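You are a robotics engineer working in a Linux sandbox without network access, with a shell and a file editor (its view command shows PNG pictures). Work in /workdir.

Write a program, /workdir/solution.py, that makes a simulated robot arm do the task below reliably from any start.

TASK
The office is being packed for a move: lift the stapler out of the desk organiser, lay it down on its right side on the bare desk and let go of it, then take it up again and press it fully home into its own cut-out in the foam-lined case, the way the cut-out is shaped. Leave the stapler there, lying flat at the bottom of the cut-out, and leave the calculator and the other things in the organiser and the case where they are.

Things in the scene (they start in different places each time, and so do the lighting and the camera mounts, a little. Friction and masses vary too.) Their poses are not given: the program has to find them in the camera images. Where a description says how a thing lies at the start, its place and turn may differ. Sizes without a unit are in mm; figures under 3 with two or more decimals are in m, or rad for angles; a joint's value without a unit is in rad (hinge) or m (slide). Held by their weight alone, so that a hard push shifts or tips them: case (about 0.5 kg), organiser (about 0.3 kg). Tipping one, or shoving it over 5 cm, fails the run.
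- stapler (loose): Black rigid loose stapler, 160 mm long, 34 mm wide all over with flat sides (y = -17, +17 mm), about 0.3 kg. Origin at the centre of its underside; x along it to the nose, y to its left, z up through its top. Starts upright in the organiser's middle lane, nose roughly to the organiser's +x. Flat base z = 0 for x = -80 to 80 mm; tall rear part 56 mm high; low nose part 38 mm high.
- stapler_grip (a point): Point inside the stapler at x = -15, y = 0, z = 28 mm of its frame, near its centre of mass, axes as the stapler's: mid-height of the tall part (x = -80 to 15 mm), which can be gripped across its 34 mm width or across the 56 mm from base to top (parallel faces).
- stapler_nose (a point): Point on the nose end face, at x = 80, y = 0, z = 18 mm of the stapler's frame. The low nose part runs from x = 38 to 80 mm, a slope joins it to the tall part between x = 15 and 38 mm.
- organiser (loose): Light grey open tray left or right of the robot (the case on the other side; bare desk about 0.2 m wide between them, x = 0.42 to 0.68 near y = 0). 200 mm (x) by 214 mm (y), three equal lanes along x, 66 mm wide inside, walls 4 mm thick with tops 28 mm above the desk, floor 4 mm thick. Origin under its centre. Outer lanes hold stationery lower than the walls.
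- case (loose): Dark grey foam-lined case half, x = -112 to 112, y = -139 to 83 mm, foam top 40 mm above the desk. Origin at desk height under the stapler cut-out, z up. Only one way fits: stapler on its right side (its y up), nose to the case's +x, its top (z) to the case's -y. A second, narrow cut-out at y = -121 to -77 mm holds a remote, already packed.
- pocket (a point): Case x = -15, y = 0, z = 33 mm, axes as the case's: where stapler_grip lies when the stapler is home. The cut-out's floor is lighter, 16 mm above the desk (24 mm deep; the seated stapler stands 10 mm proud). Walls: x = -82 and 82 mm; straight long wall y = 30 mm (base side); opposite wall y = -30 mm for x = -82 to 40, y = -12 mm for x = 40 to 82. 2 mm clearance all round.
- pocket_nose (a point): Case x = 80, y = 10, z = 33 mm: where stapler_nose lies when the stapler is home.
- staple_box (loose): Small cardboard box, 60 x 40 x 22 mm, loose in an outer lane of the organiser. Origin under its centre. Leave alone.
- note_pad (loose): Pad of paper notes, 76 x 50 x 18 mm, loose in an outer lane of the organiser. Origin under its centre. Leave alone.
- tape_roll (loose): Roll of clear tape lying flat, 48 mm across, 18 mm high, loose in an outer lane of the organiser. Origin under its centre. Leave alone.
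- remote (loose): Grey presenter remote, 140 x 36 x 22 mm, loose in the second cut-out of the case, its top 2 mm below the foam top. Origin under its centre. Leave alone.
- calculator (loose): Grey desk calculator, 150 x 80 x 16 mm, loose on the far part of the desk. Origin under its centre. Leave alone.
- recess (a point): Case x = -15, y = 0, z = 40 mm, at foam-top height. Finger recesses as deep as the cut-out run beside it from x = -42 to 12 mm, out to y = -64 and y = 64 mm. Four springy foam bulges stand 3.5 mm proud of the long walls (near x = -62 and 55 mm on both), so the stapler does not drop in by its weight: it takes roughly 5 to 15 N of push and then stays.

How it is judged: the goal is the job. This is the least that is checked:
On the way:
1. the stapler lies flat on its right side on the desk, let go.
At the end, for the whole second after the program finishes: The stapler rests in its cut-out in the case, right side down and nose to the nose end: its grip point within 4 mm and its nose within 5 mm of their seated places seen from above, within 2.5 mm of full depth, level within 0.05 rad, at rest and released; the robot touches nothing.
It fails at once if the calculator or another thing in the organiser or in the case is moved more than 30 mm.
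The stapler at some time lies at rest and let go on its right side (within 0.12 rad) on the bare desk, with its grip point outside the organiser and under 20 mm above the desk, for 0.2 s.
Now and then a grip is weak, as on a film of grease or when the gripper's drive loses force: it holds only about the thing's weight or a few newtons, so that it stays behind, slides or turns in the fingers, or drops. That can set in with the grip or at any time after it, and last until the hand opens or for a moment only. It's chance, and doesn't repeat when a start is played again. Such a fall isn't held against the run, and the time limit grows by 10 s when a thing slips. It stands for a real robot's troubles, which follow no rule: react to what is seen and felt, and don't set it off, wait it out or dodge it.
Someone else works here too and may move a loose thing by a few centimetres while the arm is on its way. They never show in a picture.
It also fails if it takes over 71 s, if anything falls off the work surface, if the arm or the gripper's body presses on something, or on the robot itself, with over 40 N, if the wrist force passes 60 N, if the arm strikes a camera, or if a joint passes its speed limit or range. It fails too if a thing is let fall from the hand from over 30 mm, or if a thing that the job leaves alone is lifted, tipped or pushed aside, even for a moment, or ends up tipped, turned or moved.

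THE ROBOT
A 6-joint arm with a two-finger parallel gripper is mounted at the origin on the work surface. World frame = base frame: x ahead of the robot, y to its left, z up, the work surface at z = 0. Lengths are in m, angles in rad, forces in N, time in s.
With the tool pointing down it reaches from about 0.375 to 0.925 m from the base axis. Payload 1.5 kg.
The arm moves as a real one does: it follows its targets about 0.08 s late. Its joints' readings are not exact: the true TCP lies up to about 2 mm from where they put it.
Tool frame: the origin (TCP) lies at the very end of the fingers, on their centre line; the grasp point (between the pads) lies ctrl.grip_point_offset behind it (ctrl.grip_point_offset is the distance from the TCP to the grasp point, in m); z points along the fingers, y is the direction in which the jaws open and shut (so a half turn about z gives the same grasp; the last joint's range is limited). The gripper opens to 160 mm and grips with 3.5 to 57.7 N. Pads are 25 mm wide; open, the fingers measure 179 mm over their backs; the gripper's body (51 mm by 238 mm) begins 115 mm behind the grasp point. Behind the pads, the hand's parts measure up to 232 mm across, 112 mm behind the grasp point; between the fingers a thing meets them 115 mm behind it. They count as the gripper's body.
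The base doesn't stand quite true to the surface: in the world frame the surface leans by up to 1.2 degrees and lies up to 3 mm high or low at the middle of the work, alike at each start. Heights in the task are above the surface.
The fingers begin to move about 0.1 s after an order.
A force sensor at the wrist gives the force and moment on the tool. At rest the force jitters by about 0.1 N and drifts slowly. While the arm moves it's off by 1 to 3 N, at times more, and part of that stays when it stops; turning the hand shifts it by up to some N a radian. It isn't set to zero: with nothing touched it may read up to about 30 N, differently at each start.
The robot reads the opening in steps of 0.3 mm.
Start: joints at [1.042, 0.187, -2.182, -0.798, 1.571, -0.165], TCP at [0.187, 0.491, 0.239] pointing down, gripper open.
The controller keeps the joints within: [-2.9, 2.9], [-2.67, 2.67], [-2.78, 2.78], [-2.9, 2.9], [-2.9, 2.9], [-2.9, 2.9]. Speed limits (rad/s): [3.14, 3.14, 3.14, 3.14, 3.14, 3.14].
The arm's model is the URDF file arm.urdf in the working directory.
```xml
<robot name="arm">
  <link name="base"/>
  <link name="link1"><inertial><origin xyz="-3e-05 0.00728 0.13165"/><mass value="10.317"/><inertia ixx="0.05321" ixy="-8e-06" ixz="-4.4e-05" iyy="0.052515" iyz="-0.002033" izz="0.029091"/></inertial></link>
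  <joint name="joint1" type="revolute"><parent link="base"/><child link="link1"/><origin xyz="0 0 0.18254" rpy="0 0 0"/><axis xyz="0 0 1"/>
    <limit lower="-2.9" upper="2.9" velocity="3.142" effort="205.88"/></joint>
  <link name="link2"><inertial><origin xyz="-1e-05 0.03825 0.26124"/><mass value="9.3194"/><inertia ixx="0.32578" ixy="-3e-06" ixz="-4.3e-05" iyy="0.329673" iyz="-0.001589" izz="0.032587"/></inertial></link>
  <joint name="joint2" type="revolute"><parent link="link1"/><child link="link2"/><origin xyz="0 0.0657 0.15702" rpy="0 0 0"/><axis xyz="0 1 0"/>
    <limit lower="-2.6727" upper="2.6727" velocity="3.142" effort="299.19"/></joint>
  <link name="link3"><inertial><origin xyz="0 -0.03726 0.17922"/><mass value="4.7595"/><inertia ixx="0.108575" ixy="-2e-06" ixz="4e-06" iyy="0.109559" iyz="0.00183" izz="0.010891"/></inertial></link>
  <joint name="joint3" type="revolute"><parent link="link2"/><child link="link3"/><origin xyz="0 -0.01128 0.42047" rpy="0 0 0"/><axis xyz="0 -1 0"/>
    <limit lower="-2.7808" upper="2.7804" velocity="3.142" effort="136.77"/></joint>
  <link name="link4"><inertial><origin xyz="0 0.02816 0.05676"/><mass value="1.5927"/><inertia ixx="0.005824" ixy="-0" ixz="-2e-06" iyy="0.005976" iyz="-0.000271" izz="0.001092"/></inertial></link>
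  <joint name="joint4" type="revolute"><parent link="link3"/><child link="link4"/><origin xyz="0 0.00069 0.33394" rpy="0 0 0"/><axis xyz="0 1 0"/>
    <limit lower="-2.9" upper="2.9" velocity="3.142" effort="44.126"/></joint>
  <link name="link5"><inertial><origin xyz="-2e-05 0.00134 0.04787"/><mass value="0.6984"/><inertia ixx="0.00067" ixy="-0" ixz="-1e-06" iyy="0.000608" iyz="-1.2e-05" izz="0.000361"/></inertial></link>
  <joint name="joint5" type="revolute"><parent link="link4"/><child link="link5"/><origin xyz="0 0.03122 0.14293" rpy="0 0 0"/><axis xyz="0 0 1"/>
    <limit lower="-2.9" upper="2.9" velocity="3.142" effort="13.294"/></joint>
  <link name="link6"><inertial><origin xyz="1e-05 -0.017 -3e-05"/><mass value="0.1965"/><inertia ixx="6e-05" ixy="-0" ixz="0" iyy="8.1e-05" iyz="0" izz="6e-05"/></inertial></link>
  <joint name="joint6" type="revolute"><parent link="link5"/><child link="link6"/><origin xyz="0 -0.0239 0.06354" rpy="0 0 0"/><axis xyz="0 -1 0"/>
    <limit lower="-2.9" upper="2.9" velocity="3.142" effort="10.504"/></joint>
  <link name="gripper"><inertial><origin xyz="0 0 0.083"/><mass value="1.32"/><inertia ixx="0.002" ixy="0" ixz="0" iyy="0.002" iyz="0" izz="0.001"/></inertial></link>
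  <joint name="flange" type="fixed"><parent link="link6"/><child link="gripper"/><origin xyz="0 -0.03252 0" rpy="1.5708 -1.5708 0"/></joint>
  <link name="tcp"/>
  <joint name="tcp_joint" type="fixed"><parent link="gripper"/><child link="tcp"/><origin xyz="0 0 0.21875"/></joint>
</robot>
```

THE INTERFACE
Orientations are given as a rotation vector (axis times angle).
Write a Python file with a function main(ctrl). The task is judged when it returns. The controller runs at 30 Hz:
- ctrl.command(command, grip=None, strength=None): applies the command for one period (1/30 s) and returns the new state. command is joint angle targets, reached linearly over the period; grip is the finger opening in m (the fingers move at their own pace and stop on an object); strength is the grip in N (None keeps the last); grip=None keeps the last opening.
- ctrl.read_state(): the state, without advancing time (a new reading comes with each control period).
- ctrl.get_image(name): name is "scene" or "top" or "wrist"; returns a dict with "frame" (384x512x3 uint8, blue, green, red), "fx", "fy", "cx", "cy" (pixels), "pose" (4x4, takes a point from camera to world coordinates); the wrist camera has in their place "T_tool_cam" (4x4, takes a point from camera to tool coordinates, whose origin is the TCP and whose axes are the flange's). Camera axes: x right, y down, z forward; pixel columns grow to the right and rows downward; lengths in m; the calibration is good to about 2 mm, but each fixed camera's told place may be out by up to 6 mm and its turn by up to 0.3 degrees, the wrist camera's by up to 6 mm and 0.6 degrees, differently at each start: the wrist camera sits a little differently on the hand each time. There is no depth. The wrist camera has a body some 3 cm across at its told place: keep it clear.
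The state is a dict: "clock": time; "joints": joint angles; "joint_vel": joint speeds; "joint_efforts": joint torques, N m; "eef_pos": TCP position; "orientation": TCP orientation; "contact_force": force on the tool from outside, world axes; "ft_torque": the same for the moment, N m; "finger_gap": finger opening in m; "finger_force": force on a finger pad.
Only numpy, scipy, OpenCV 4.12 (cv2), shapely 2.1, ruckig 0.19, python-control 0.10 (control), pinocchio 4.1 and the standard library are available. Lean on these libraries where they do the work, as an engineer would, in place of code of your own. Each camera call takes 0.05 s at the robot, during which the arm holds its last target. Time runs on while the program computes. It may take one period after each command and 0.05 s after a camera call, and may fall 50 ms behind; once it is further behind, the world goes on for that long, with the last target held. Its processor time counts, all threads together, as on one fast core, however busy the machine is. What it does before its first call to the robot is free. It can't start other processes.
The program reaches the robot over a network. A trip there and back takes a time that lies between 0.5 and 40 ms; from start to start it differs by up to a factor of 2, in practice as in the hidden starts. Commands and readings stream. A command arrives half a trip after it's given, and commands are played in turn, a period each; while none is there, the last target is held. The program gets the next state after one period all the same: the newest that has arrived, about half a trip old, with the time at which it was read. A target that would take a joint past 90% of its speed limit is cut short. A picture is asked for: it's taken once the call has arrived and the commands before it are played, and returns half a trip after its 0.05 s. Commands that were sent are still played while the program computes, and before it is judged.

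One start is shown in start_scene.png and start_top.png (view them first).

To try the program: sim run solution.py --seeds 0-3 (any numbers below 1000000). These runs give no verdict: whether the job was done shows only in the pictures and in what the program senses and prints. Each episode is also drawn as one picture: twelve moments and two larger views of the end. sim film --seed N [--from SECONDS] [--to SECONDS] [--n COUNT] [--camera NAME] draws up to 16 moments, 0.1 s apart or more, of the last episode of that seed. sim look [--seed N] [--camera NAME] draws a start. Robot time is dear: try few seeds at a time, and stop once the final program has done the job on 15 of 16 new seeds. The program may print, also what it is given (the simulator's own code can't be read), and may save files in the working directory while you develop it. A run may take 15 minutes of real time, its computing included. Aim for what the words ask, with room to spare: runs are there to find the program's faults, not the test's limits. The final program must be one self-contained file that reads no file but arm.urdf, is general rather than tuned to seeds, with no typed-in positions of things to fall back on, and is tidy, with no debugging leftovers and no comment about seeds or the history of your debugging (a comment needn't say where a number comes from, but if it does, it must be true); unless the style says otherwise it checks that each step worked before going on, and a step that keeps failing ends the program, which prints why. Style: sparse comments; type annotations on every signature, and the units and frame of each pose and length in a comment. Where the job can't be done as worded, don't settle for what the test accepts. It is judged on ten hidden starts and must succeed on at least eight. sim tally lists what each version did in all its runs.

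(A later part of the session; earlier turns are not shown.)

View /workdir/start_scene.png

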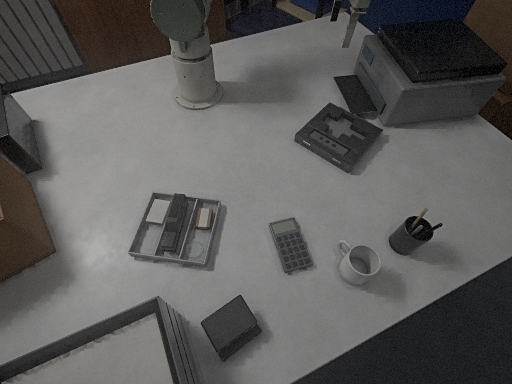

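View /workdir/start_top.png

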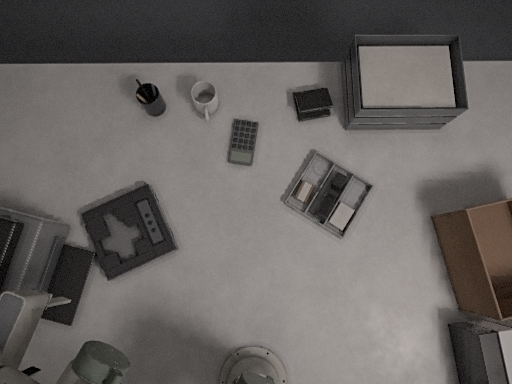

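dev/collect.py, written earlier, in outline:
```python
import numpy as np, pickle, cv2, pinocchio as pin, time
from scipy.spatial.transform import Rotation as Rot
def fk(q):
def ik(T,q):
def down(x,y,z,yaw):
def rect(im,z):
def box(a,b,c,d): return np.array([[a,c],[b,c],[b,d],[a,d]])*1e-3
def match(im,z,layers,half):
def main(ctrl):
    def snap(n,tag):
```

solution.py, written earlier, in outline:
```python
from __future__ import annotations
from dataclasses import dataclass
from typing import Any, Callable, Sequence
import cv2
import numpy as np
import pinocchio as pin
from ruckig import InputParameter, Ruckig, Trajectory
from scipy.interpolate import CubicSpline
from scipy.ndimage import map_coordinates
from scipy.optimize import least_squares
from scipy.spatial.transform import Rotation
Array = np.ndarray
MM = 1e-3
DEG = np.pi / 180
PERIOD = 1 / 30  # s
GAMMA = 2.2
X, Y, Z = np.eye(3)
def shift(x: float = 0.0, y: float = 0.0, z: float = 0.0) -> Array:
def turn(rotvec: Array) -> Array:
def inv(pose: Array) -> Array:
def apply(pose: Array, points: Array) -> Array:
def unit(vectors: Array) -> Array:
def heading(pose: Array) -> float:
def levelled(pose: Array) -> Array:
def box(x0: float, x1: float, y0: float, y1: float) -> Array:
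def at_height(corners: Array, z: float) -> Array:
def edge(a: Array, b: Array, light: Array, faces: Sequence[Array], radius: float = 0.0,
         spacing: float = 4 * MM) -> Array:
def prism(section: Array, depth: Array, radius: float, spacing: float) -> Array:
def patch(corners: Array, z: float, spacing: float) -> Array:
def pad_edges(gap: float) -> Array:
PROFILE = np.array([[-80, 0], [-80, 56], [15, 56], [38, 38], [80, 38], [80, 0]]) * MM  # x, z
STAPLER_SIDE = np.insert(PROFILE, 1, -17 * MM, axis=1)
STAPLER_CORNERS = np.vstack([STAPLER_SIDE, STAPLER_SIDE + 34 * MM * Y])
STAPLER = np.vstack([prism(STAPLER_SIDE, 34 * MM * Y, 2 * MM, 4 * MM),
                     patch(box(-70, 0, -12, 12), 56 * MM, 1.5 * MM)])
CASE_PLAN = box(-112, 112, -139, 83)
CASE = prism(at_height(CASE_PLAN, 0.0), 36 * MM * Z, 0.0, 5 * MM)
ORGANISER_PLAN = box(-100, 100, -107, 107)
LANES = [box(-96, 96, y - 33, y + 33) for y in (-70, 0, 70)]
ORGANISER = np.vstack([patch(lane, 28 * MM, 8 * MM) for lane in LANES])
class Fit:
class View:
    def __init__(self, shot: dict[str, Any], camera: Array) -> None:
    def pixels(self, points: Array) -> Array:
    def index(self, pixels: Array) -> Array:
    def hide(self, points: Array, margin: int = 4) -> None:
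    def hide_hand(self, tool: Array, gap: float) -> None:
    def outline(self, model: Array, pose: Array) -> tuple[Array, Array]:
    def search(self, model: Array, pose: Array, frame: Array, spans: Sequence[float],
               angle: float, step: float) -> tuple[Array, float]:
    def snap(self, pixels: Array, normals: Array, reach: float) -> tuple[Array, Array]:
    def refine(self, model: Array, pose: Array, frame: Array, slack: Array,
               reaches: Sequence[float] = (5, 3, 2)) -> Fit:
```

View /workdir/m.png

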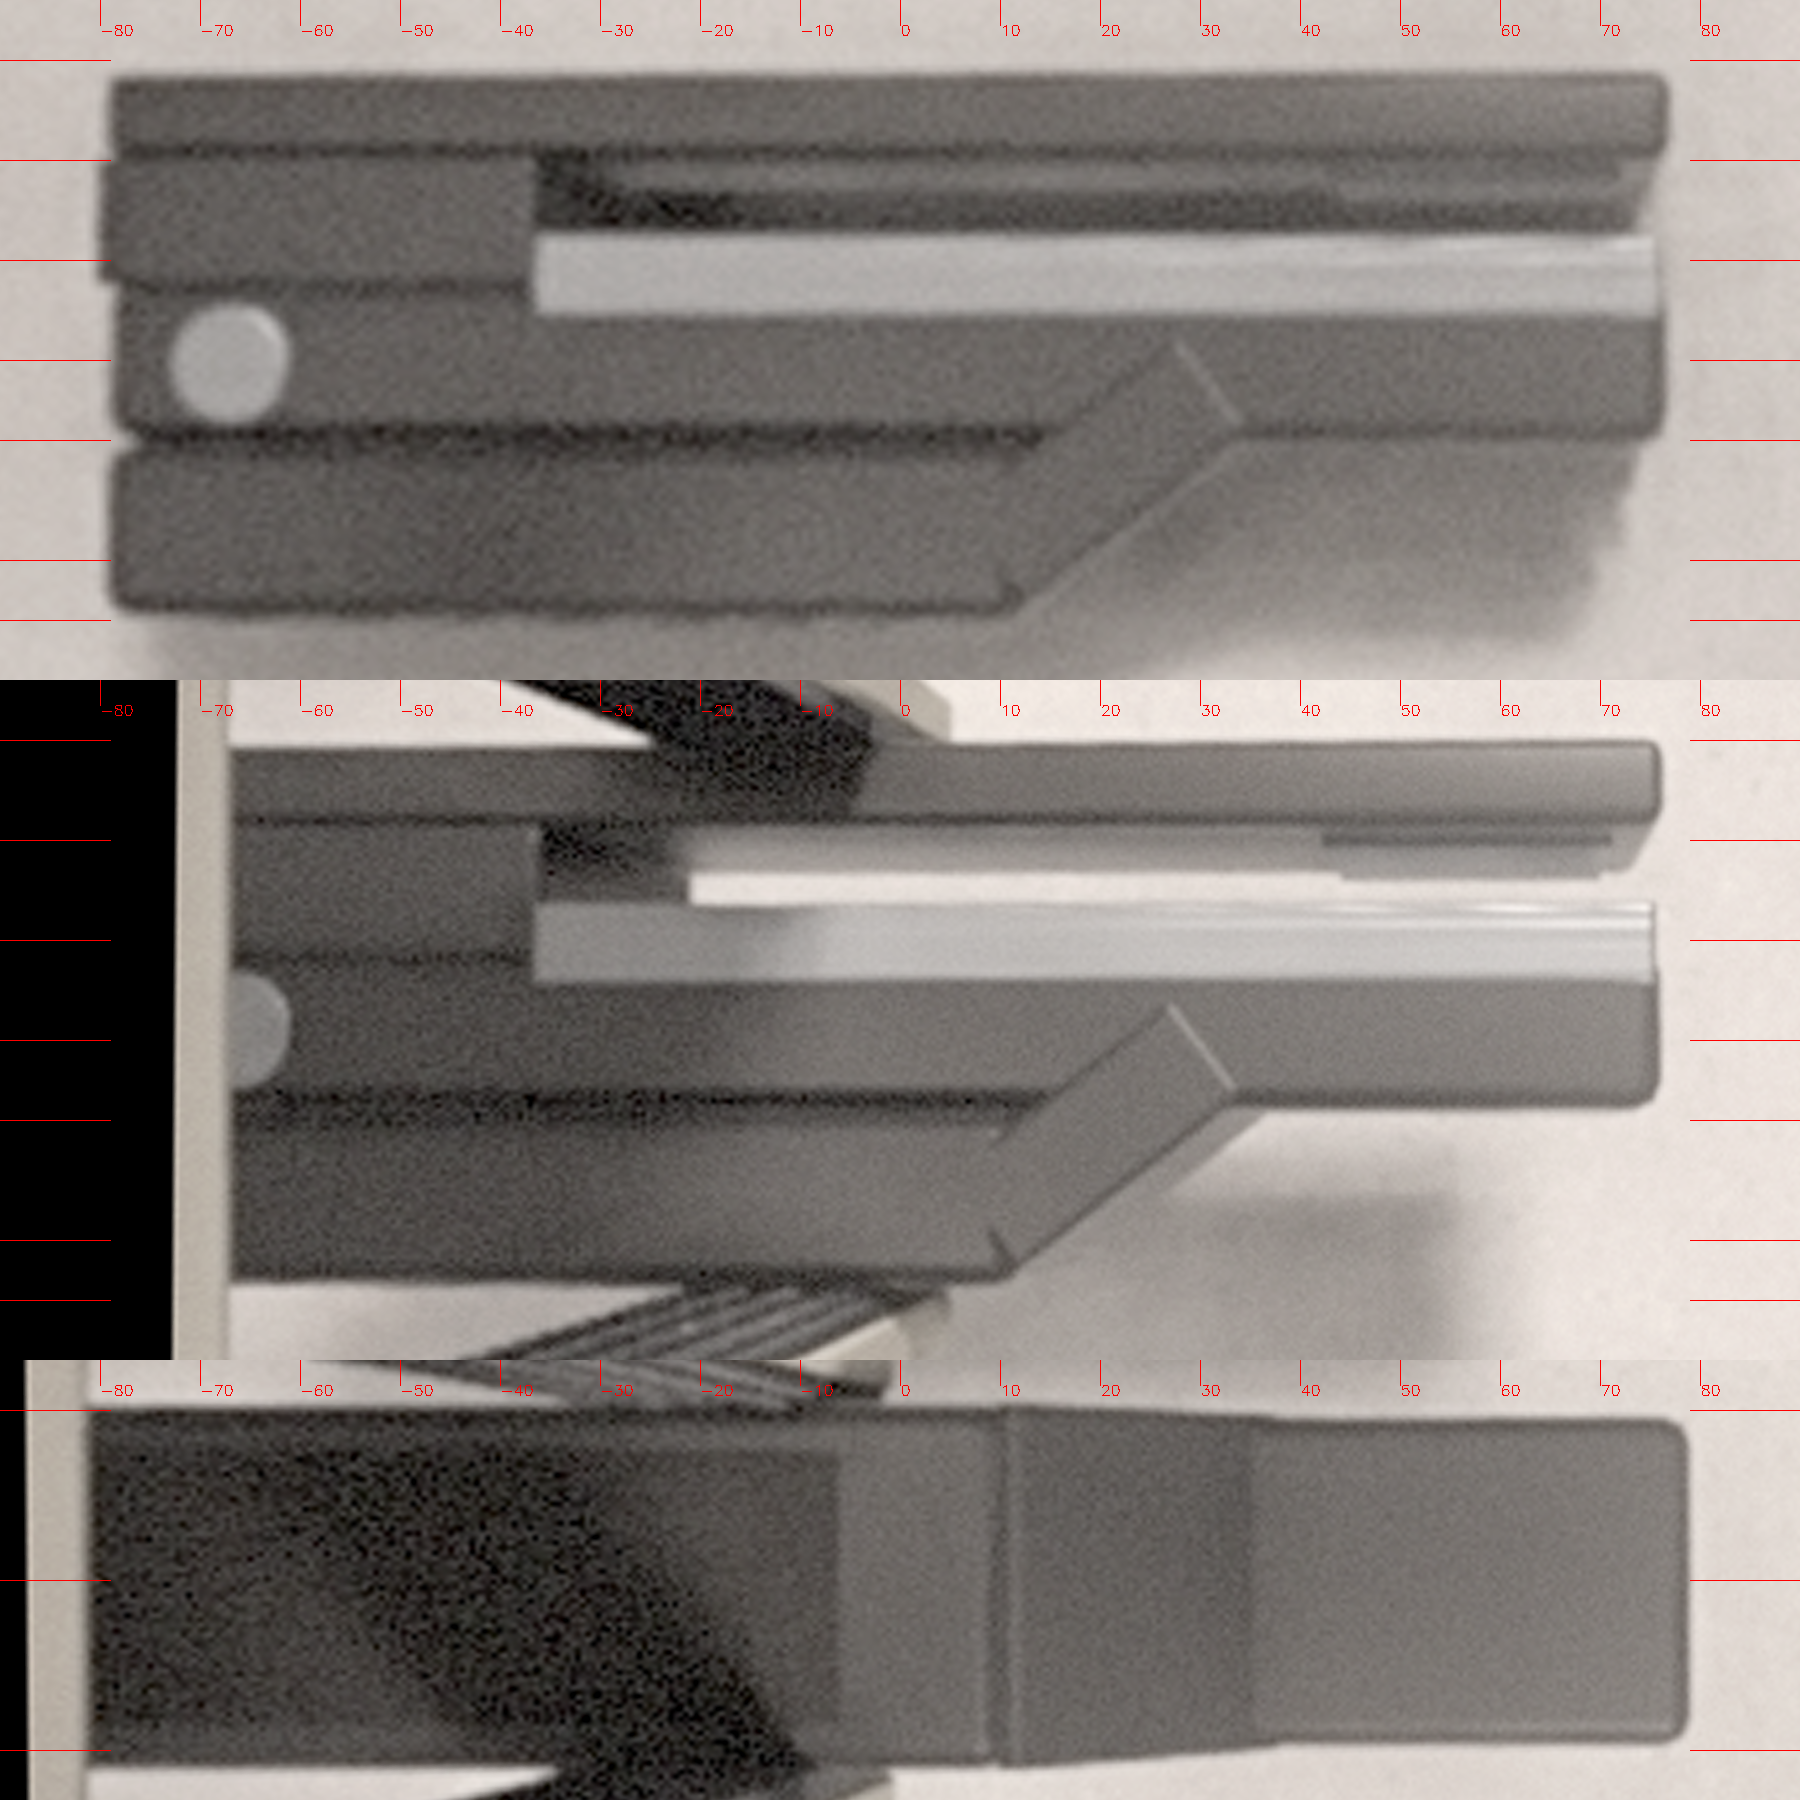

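```bash
cd /workdir; cat > dev/collect2.py <<'E'
exec(open('dev/run.py').read().split('def main')[0])
from sol import *
def main(ctrl):
    spy=Spy(ctrl); j=Job(spy); a=j.arm; marks={}
    def snap(tag): a.look(); spy.ims[-1]['tag']=tag
    def tour(spot,tag,z):
        a.opening=.16
        for h,yaw,rx,ry in ((.11,0,0,0),(.04,0,0,0),(.07,-50,0,0),(.07,50,0,0),(.06,0,25,0),(.06,0,0,-25)):
            a.move(spot@shift(z=z)@turn(Z*yaw*DEG)@turn(X*rx*DEG)@turn(Y*ry*DEG)@shift(x=0.005,z=h+(.025 if rx else 0))@DOWN); snap(tag)
    def touch(T,name):
        a.move(shift(z=.012)@T); a.settle(); a.push(-Z,.025,3,.006); f=a.rest(6); print('touch',name,show(a.tool)); marks[name]=a.tool; a.move(shift(z=.06)@T)
    try:
        st=j.find_in_organiser(); j.pick(UPRIGHT,st); j.held=UPRIGHT.in_hand(); spot=j.free_spot()
        a.move(UPRIGHT.resting(spot@shift(z=.06))@inv(j.held)); snap('hand1')
        a.move(UPRIGHT.resting(spot@shift(z=.01))@inv(j.held)); a.settle(); a.push(-Z,.02,4,.008); a.rest(3); print('down',show(a.tool)); G=a.tool; a.fingers(.07); a.rise_to(.1)
        marks['up']=G@j.held; tour(spot,'up',.056)
        a.opening=.07; a.move(shift(z=.06)@G); a.move(G,.1); a.settle(); a.fingers(0); a.rise_to(.09); j.gauge=lambda v:1
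        exp=j.lay_down(); st=j.find_at(RIGHT_SIDE,exp); marks['side']=st; s2=levelled(RIGHT_SIDE.spot(st)); s2[2,3]=0
        tour(s2,'side',.034); a.fingers(0)
        a.move(s2@shift(z=.09)@DOWN); touch(s2@shift(z=.034)@DOWN,'side_top'); a.move(s2@shift(y=-.06,z=.06)@DOWN); touch(s2@shift(y=-.06)@DOWN,'desk')
        a.opening=.16; a.rise_to(.12); a.move(above(j.case,.16)); snap('case'); a.opening=0; marks['case']=j.case
        touch(j.case@shift(.06,-.045,.04)@DOWN,'foam')
    finally:
        key=int(abs(spy.ims[0]['pose'][0,3])*1e6)%10000; pickle.dump(dict(ims=spy.ims,tr=spy.tr,marks=marks),open(f'data/tour_{key}.pkl','wb')); print(key)
E
sim run dev/collect2.py --seeds 3; ls data
```

```text
seed 3: ran (59.62 s, 0.95 s of it while the program computed)
  peaks (forces smoothed over 0.04 s; joint_speed as a share of its limit): {'wrist_N': 15.11, 'joint_speed': 0.51}
  printed:
    DBG case [538.5, -347.8, 0.0, 0.0, 0.0, 5.0] 0.7562500834465027
    DBG organiser [466.4, 265.8, 0.0, 0.0, 0.0, -35.0] 0.48144349455833435
    DBG mount [2.5, 1.1, 1.3, 0.1, -0.1, 1.0] 0.7371794871794872
    DBG mount [0.7, 0.9, 0.6, 0.2, 0.3, 0.7] 0.7243589743589743
    DBG org [463.7, 269.8, 7.1, 1.3, -0.1, -35.9] 0.9111111111111111
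    DBG st [454.6, 273.7, 11.1, 1.3, 0.2, -36.3] [0.6472162998334533, 0.3160693250959852] 0.6586538461538461
    DBG grip 0.033759 49.953092113137245
    DBG held [12.3, 0.5, 27.4, -179.8, -4.6, 0.2] 0.7364341085271318 was [15.0, -0.0, 32.0, -180.0, 0.0, 0.0] 0.033759 49.954890087246895
    DBG spot 0.061513193 [500.0, -32.0, 0.0, 0.0, 0.0, 50.0]
    down [500.1, -32.2, 36.8, 179.9, -0.0, 50.1]
    DBG spot 0.061513193 [500.0, -32.0, 0.0, 0.0, 0.0, 50.0]
    DBG touch [479.3, -14.2, 2.6, -0.0, -0.0, 49.9]
    DBG find [498.4, -28.5, 4.0, 0.9, -0.1, 48.6] 0.5762854863367173 0.7229437229437229
    touch side_top [498.5, -28.5, 36.0, 179.9, -0.0, 48.6]
    touch desk [543.5, -68.1, 1.8, 179.9, -0.0, 48.6]
    touch foam [602.4, -387.4, 37.5, 180.0, -0.0, 5.0]
    3998
seed 3 drawn, picture: /workdir/pics/film_6_3.png
1 run
ba.npy
col_440.pkl
col_592.pkl
probe.pkl
run_8703.pkl
tour_3998.pkl
```

```bash
cd /workdir; python3 - <<'E'
import cv2,numpy as np,pickle
d=pickle.load(open('data/tour_3998.pkl','rb'))
I=[]
for i in d['ims']:
    if i['name']=='wrist':
        f=i['frame'].copy(); cv2.putText(f,'%d %s'%(len(I),i.get('tag','')),(5,20),0,.6,(0,255,255),1); I.append(f)
I+=[I[0]*0]*(-len(I)%4)
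m=np.vstack([np.hstack(I[k:k+4]) for k in range(0,len(I),4)])
cv2.imwrite('m.png',(255*(m/255)**.7).astype(np.uint8))
E
```

View /workdir/m.png

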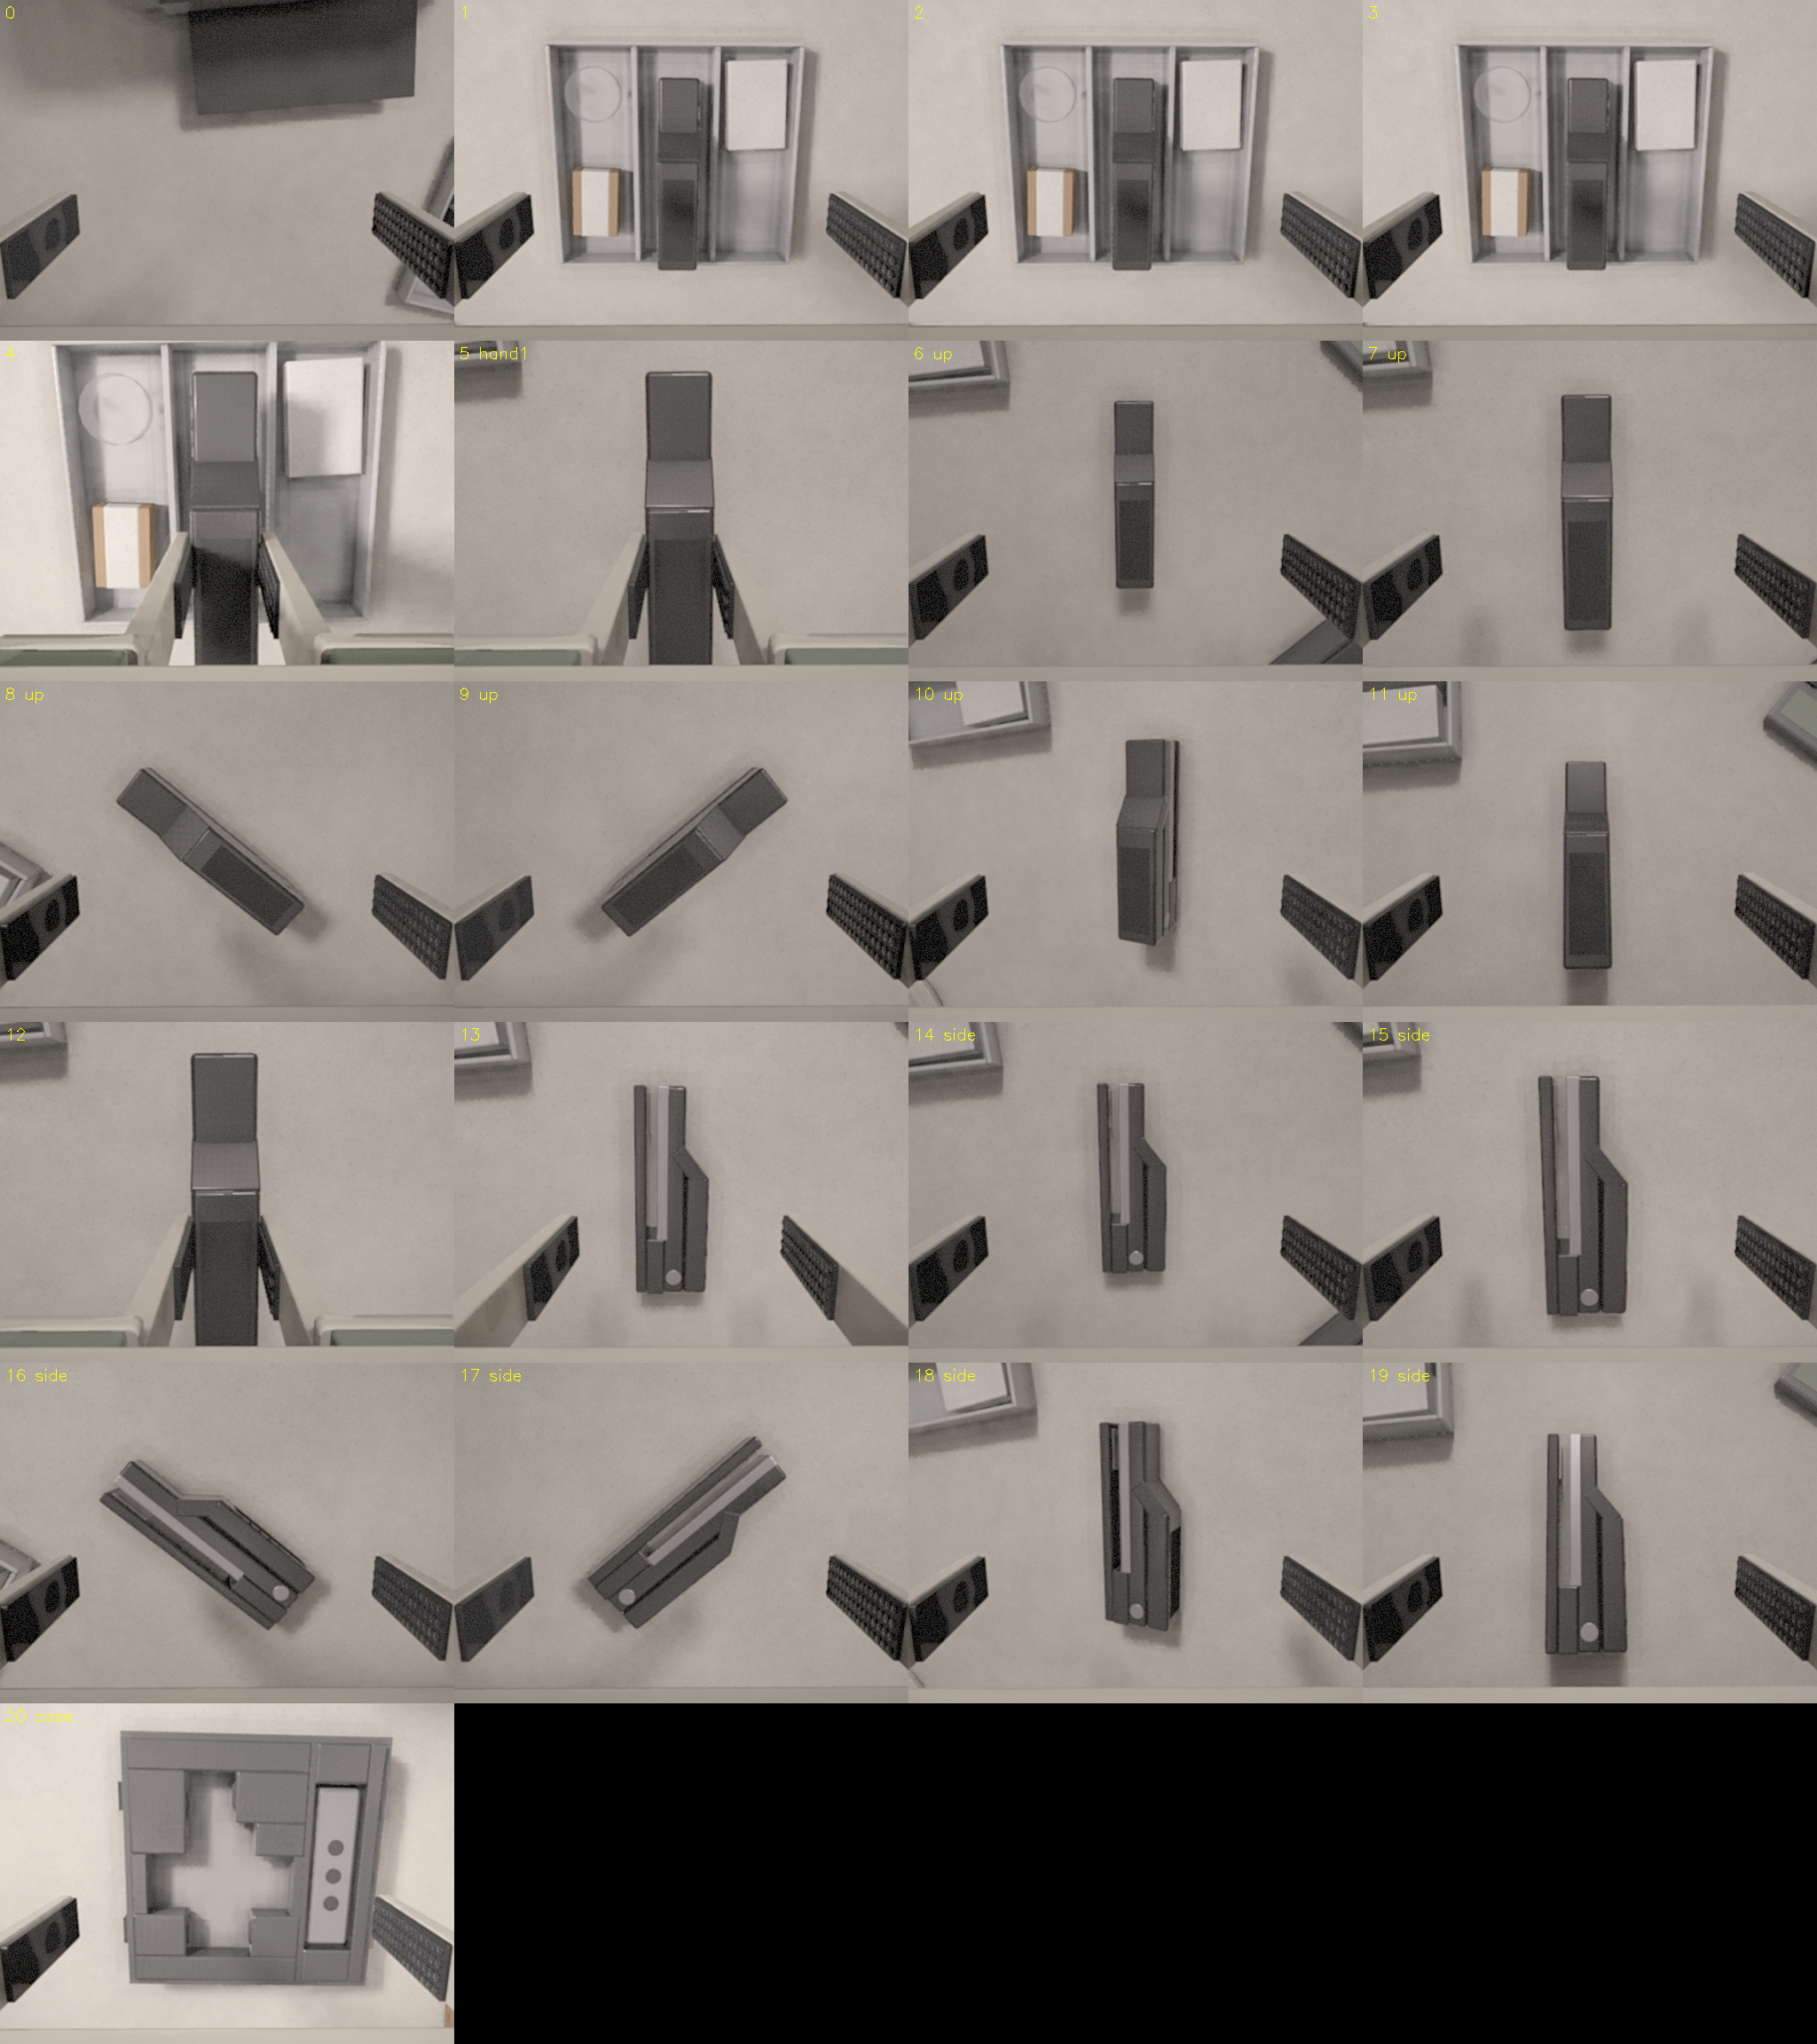

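```bash
cd /workdir; cat > dev/ba3.py <<'E'
import sys; sys.path.insert(0,'.'); sys.path.insert(0,'dev')
from solution import *
from collect import fk
import pickle
np.set_printoptions(precision=2,suppress=True,linewidth=200)
def se3(v): return shift(*v[:3])@turn(v[3:])
P0=dict(bx=79,bh=17,bz=0.3,br=1.5,ax1=78.5,ah=16.5,az=38,ar=2,ax0=-79,tx0=-79.5,th=16.5,tz=56,s0=15,s1=34,sh=16.5,mh=17,mz=25.5,mx=-37,px=-68,pz=29.8,pr=6,ph=17.3,i0=-70,i1=0,ih=12,iz=56.2,
 half=11.5,root=-61,l1=.5,l2=3.4,r0=.4,r1=.6,r2=3.1)
K=list(P0)
def e(a,b,light,faces,r,n):
    a=np.array(a,float)*MM;b=np.array(b,float)*MM; st=np.linspace(0,1,n+2)[1:-1]
    return np.column_stack([a+st[:,None]*(b-a),np.tile(np.concatenate([unit(b-a),unit(light),*faces,[r*MM]]),(n,1))])
def parts(p):
    p=type('o',(),dict(zip(K,p))); R={}
    def add(n,*a): R.setdefault(n,[]).append(e(*a))
    for s in (-1,1):
        y=s*Y
        add('bbot',(-76,s*p.bh,p.bz),(76,s*p.bh,p.bz),y-Z,(y,-Z),p.br,30)
        for t in (-1,1): add('bend%d'%t,(t*p.bx,s*p.bh,2),(t*p.bx,s*p.bh,7),y+t*X,(y,t*X),p.br,3)
        add('atop',(39,s*p.ah,p.az),(76,s*p.ah,p.az),y+Z,(y,Z),p.ar,12)
        add('anose',(p.ax1,s*p.ah,27),(p.ax1,s*p.ah,36),y+X,(y,X),p.ar,4)
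        add('arear',(p.ax0,s*p.ah,24),(p.ax0,s*p.ah,35),y-X,(y,-X),p.ar,4)
        add('ttop',(-76,s*p.th,p.tz),(10,s*p.th,p.tz),y+Z,(y,Z),p.ar,20)
        add('trear',(p.tx0,s*p.th,41),(p.tx0,s*p.th,53),y-X,(y,-X),p.ar,5)
        n=unit(np.array([18,0,23.])); add('slope',(p.s0,s*p.sh,54),(p.s1,s*p.sh,40),y+n,(y,n),0,8)
        add('strip',(-34,s*p.mh,p.mz),(76,s*p.mh,p.mz),-Z,(y,-y),0,25)
        add('stripend',(p.mx,s*p.mh,18),(p.mx,s*p.mh,24),X,(y,-y),0,4)
        for a in np.arange(12)*np.pi/6:
            d=np.array([np.cos(a),0,np.sin(a)]); c=np.array([p.px,s*p.ph,p.pz])+p.pr*d; t=np.cross(d,Y); add('pin',c-t,c+t,-d,(y,-y),0,1)
        add('inlay',(p.i0+2,s*p.ih,p.iz),(p.i1-2,s*p.ih,p.iz),y,(Z,-Z),0,15)
    add('i0',(p.i0,-10,p.iz),(p.i0,10,p.iz),-X,(Z,-Z),0,8); add('i1',(p.i1,-10,p.iz),(p.i1,10,p.iz),X,(Z,-Z),0,8)
    add('anose2',(p.ax1,-13,p.az),(p.ax1,13,p.az),X+Z,(X,Z),p.ar,8); add('trear2',(p.tx0,-13,p.tz),(p.tx0,13,p.tz),Z-X,(-X,Z),p.ar,8)
    add('bnose2',(p.bx,-13,p.bz),(p.bx,13,p.bz),X-Z,(X,-Z),p.br,8)
    names=np.concatenate([[n]*sum(map(len,v)) for n,v in R.items()]); M=np.vstack([np.vstack(v) for v in R.values()])
    pads=[];pn=[]
    for s,o in ((-1,(0,p.l1,p.l2)),(1,(p.r0,p.r1,p.r2))):
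        f,r,b=(s*(79.96+d) for d in o); h=p.half
        for nm,a,c,l,n in (('tip',(-h,f,0),(h,f,0),-s*Y,10),('rear',(-h,r,0),(-h,r,p.root),-X,25),('front',(h,b,0),(h,b,p.root),X,25),('root',(-h,b,p.root),(h,b,p.root),s*Y,10)):
            pads.append(e(a,c,l,(-Z,Z),0,n)); pn+=[nm+str(s)]*n
    return M,names,np.vstack(pads),np.array(pn)
def pts(v,M,T,keep=None):
    rays=M[:,:3]-(inv(T)@v.camera)[:3,3]
    if keep is None:
        flat=(M[:,9:12]*M[:,12:15]).sum(1)<-.9
        a,b=(unit(rays)*M[:,9:12]).sum(1),(unit(rays)*M[:,12:15]).sum(1)
        return np.nonzero(np.where(flat,a<-.6,a*b<0))[0]
    points,along,light,one,other,radius=np.split(M[keep],[3,6,9,12,15],axis=1)
    ac=unit(np.cross(along,rays[keep])); ac*=np.sign((ac*light).sum(1,keepdims=True))
    return apply(T,points+radius*(ac-(one+other)/np.maximum(1+(one*other).sum(1,keepdims=True),.1)))
d=pickle.load(open('data/tour_3998.pkl','rb')); W=[w for w in d['ims'] if w.get('tag') in('up','side')]
T0={'up':d['marks']['up'].copy(),'side':d['marks']['side'].copy()}; T0['up'][2,3]=.002; T0['side'][2,3]-=.002
x=np.r_[np.array(list(P0.values()),float),np.zeros(12),[.7,.9,.6,3,5,10],0]; n=len(K)
V=[View(w,np.eye(4)) for w in W]; tools=[fk(w['s']['joints']) for w in W]
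def poses(x): return {'up':T0['up']@se3(x[n:n+6]*MM),'side':T0['side']@se3(x[n+6:n+12]*MM)}
def setcam(x):
    for v,w,t in zip(V,W,tools): v.camera=t@w['T_tool_cam']@se3(x[n+12:n+18]*MM); v.focal=np.array([w['fx']]*2)*(1+x[-1]*MM)
for R in (10,7,5,3,2,2):
    M,names,PM,pn=parts(x[:n]); T=poses(x); setcam(x); obs=[]
    for v,w,t in zip(V,W,tools):
        for kind,m,TT in (('s',M,T[w['tag']]),('p',PM,t)):
            k=pts(v,m,TT) if kind=='s' else np.arange(len(m)); P,nn=v.outline(m[k],TT); u=v.pixels(P); o,f=v.snap(u,nn,R if kind=='s' else min(R,3)); f&=v.clear.ravel()[v.index(u)]>0
            obs.append((kind,v,w,t,k[f],(u+o[:,None]*nn)[f],nn[f]))
    def res(x,cat=True):
        M,_,PM,_=parts(x[:n]); T=poses(x); setcam(x)
        r=[((v.pixels(pts(v,M,T[w['tag']],k) if kind=='s' else pts(v,PM,t,k))-m)*nn).sum(1) for kind,v,w,t,k,m,nn in obs]
        if not cat: return r
        an=[(apply(T['side'],np.array([-.015,.017,.028]))[2]-.036)/1e-4,(apply(T['up'],np.array([-.015,0,0]))[2]-.002)/1e-4]
        return np.concatenate(r+[(x[:n]-list(P0.values()))/np.r_[[.7 if R<6 else .05]*26,[.05]*7],np.array(an),x[n+12:n+18]/6,x[-1:]/.1])
    x=least_squares(res,x,loss='cauchy',f_scale=R/5,max_nfev=6).x
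print({k:round(float(a),2) for k,a in zip(K,x)}); T=poses(x); print(show(T['up']),show(RIGHT_SIDE.spot(T['side'])),x[n+12:])
rs=res(x,False)
for o,r in zip(obs,rs):
    nm=(names if o[0]=='s' else pn)[o[4]]; print(o[2]['tag'],' '.join('%s:%.1f'%(a,np.median(r[nm==a])) for a in np.unique(nm)))
pickle.dump((x,T),open('data/ba3.pkl','wb'))
w=[w for w in d['ims'] if w.get('tag')=='case'][0]; v=View(w,fk(w['s']['joints'])@w['T_tool_cam']@se3(x[n+12:n+18]*MM)); g=d['marks']['case']
p,s=v.search(CASE,g,g,(.03,.03),10*DEG,3*MM); f=v.refine(CASE,p,p,slack(5,5,5,.8,.8,2),(8,4,2)); print(show(f.pose),show(inv(f.pose)@d['marks']['foam']))
E
time python3 dev/ba3.py
```

```text
{'bx': 80.23, 'bh': 17.38, 'bz': -0.31, 'br': 2.91, 'ax1': 79.9, 'ah': 16.91, 'az': 38.01, 'ar': 3.59, 'ax0': -79.9, 'tx0': -80.16, 'th': 16.99, 'tz': 56.25, 's0': 14.96, 's1': 33.56, 'sh': 17.15, 'mh': 16.93, 'mz': 24.42, 'mx': -34.92, 'px': -65.85, 'pz': 30.0, 'pr': 5.73, 'ph': 17.29, 'i0': -71.92, 'i1': -1.21, 'ih': 17.0, 'iz': 53.13, 'half': 11.56, 'root': -59.66, 'l1': 0.67, 'l2': 4.55, 'r0': 1.27, 'r1': 0.21, 'r2': 2.54}
[510.2, -20.3, 0.9, 0.1, -0.5, 49.7] [496.8, -29.2, 0.5, 0.3, -0.5, 48.5] [ 1.27  0.84  1.56  3.12 -0.05 11.12  3.27]
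up anose2:-0.2 atop:-0.0 i0:-0.1 i1:0.0 inlay:0.0 slope:-0.0 trear2:0.1 ttop:-0.0
up front-1:0.1 front1:-0.1 rear-1:-0.0 rear1:0.0 root-1:-0.2 root1:0.2 tip-1:-0.1 tip1:0.0
up anose2:0.3 atop:0.0 i0:-1.0 i1:1.0 inlay:0.0 slope:-0.1 trear2:-0.4 ttop:-0.0
up front-1:0.2 front1:-0.1 rear-1:-0.0 rear1:-0.0 root-1:-0.0 root1:0.2 tip-1:-0.0 tip1:0.0
up anose:-0.1 anose2:-0.1 atop:-0.1 bbot:-0.0 bend-1:0.0 bend1:-0.2 i0:0.2 i1:-0.5 inlay:-0.0 slope:0.1 trear:1.1 trear2:-0.1 ttop:0.1
up front-1:-1.4 front1:0.2 rear-1:0.0 rear1:-0.0 root-1:-0.2 root1:0.0 tip-1:-0.0 tip1:0.0
up anose:0.0 anose2:-0.3 atop:-0.1 bbot:-0.0 bend-1:0.1 bend1:-0.3 i0:0.2 i1:-0.1 inlay:0.0 slope:-0.0 trear:1.2 trear2:0.1 ttop:0.0
up front-1:1.1 front1:-1.6 rear-1:0.0 rear1:-0.0 root-1:0.4 root1:-0.2 tip-1:0.0 tip1:0.0
up anose:1.0 anose2:0.7 arear:1.0 atop:0.3 bbot:0.0 bend-1:-0.1 bend1:0.8 i0:-0.5 i1:0.1 inlay:-0.1 slope:0.4 trear:0.8 trear2:-0.2 ttop:0.1
up front-1:-0.9 front1:0.1 rear-1:-0.0 rear1:-0.0 root-1:-1.2 root1:0.1 tip-1:-0.0 tip1:-0.0
up anose2:-1.4 atop:-0.1 i0:1.2 inlay:-0.0 slope:-0.1 trear2:0.2 ttop:-0.1
up front-1:-0.0 front1:-0.1 rear-1:-0.0 rear1:-0.0 root-1:1.2 root1:-0.2 tip-1:-0.0 tip1:-0.0
side anose:-0.2 arear:-0.2 atop:-0.1 bbot:0.3 bend-1:-0.1 bend1:0.2 pin:-0.1 slope:0.7 strip:0.2 stripend:0.6 trear:-0.0 ttop:-0.1
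side front-1:0.1 front1:-0.1 rear-1:0.0 rear1:-0.0 root-1:-0.3 root1:0.0 tip-1:-0.0 tip1:0.0
side anose:0.1 arear:-0.3 atop:0.2 bbot:-0.0 bend-1:-0.2 bend1:0.3 pin:0.0 slope:2.0 strip:-0.2 stripend:1.1 trear:-0.3 ttop:0.2
side front-1:0.2 front1:-0.1 rear-1:0.0 rear1:0.0 root-1:-0.1 root1:0.2 tip-1:-0.0 tip1:-0.0
side anose:-0.4 anose2:0.1 arear:-0.2 atop:-0.3 bbot:0.0 bend-1:0.0 bend1:-0.3 pin:0.0 slope:-0.2 strip:-0.2 stripend:-0.4 trear:-0.1 trear2:1.6 ttop:-0.6
side front-1:-1.4 front1:0.2 rear-1:0.0 rear1:-0.0 root-1:0.1 root1:-0.2 tip-1:-0.0 tip1:0.0
side anose:-0.6 arear:0.1 atop:-0.3 bbot:-0.2 bend-1:0.2 bend1:-0.5 bnose2:-0.0 pin:0.0 slope:-0.3 strip:0.2 stripend:-0.6 trear:0.0 ttop:0.1
side front-1:1.1 front1:-1.5 rear-1:0.0 rear1:0.0 root-1:0.8 root1:-0.2 tip-1:0.0 tip1:0.0
side anose:0.0 anose2:0.4 arear:0.1 atop:-0.0 bbot:0.0 bend-1:-0.0 bend1:0.1 pin:-0.0 slope:0.3 strip:0.2 stripend:-0.6 trear:0.2 trear2:1.6 ttop:0.0
side front-1:-0.8 front1:0.1 rear-1:0.0 rear1:-0.0 root-1:-0.7 root1:0.1 tip-1:-0.0 tip1:0.0
side anose:0.6 arear:0.9 atop:0.3 bbot:-0.1 bend-1:0.1 bend1:-1.9 pin:0.0 slope:-0.7 strip:-0.1 stripend:1.9 trear:1.1 ttop:-0.1
side front-1:0.0 front1:-0.1 rear-1:-0.0 rear1:-0.0 root-1:0.4 root1:0.0 tip-1:0.0 tip1:-0.0
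[539.9, -342.3, -2.1, 0.9, -0.6, 3.2] [60.4, -47.9, 39.7, 179.1, 0.6, 1.9]

real	0m5.298s
user	0m9.773s
sys	0m0.067s
```

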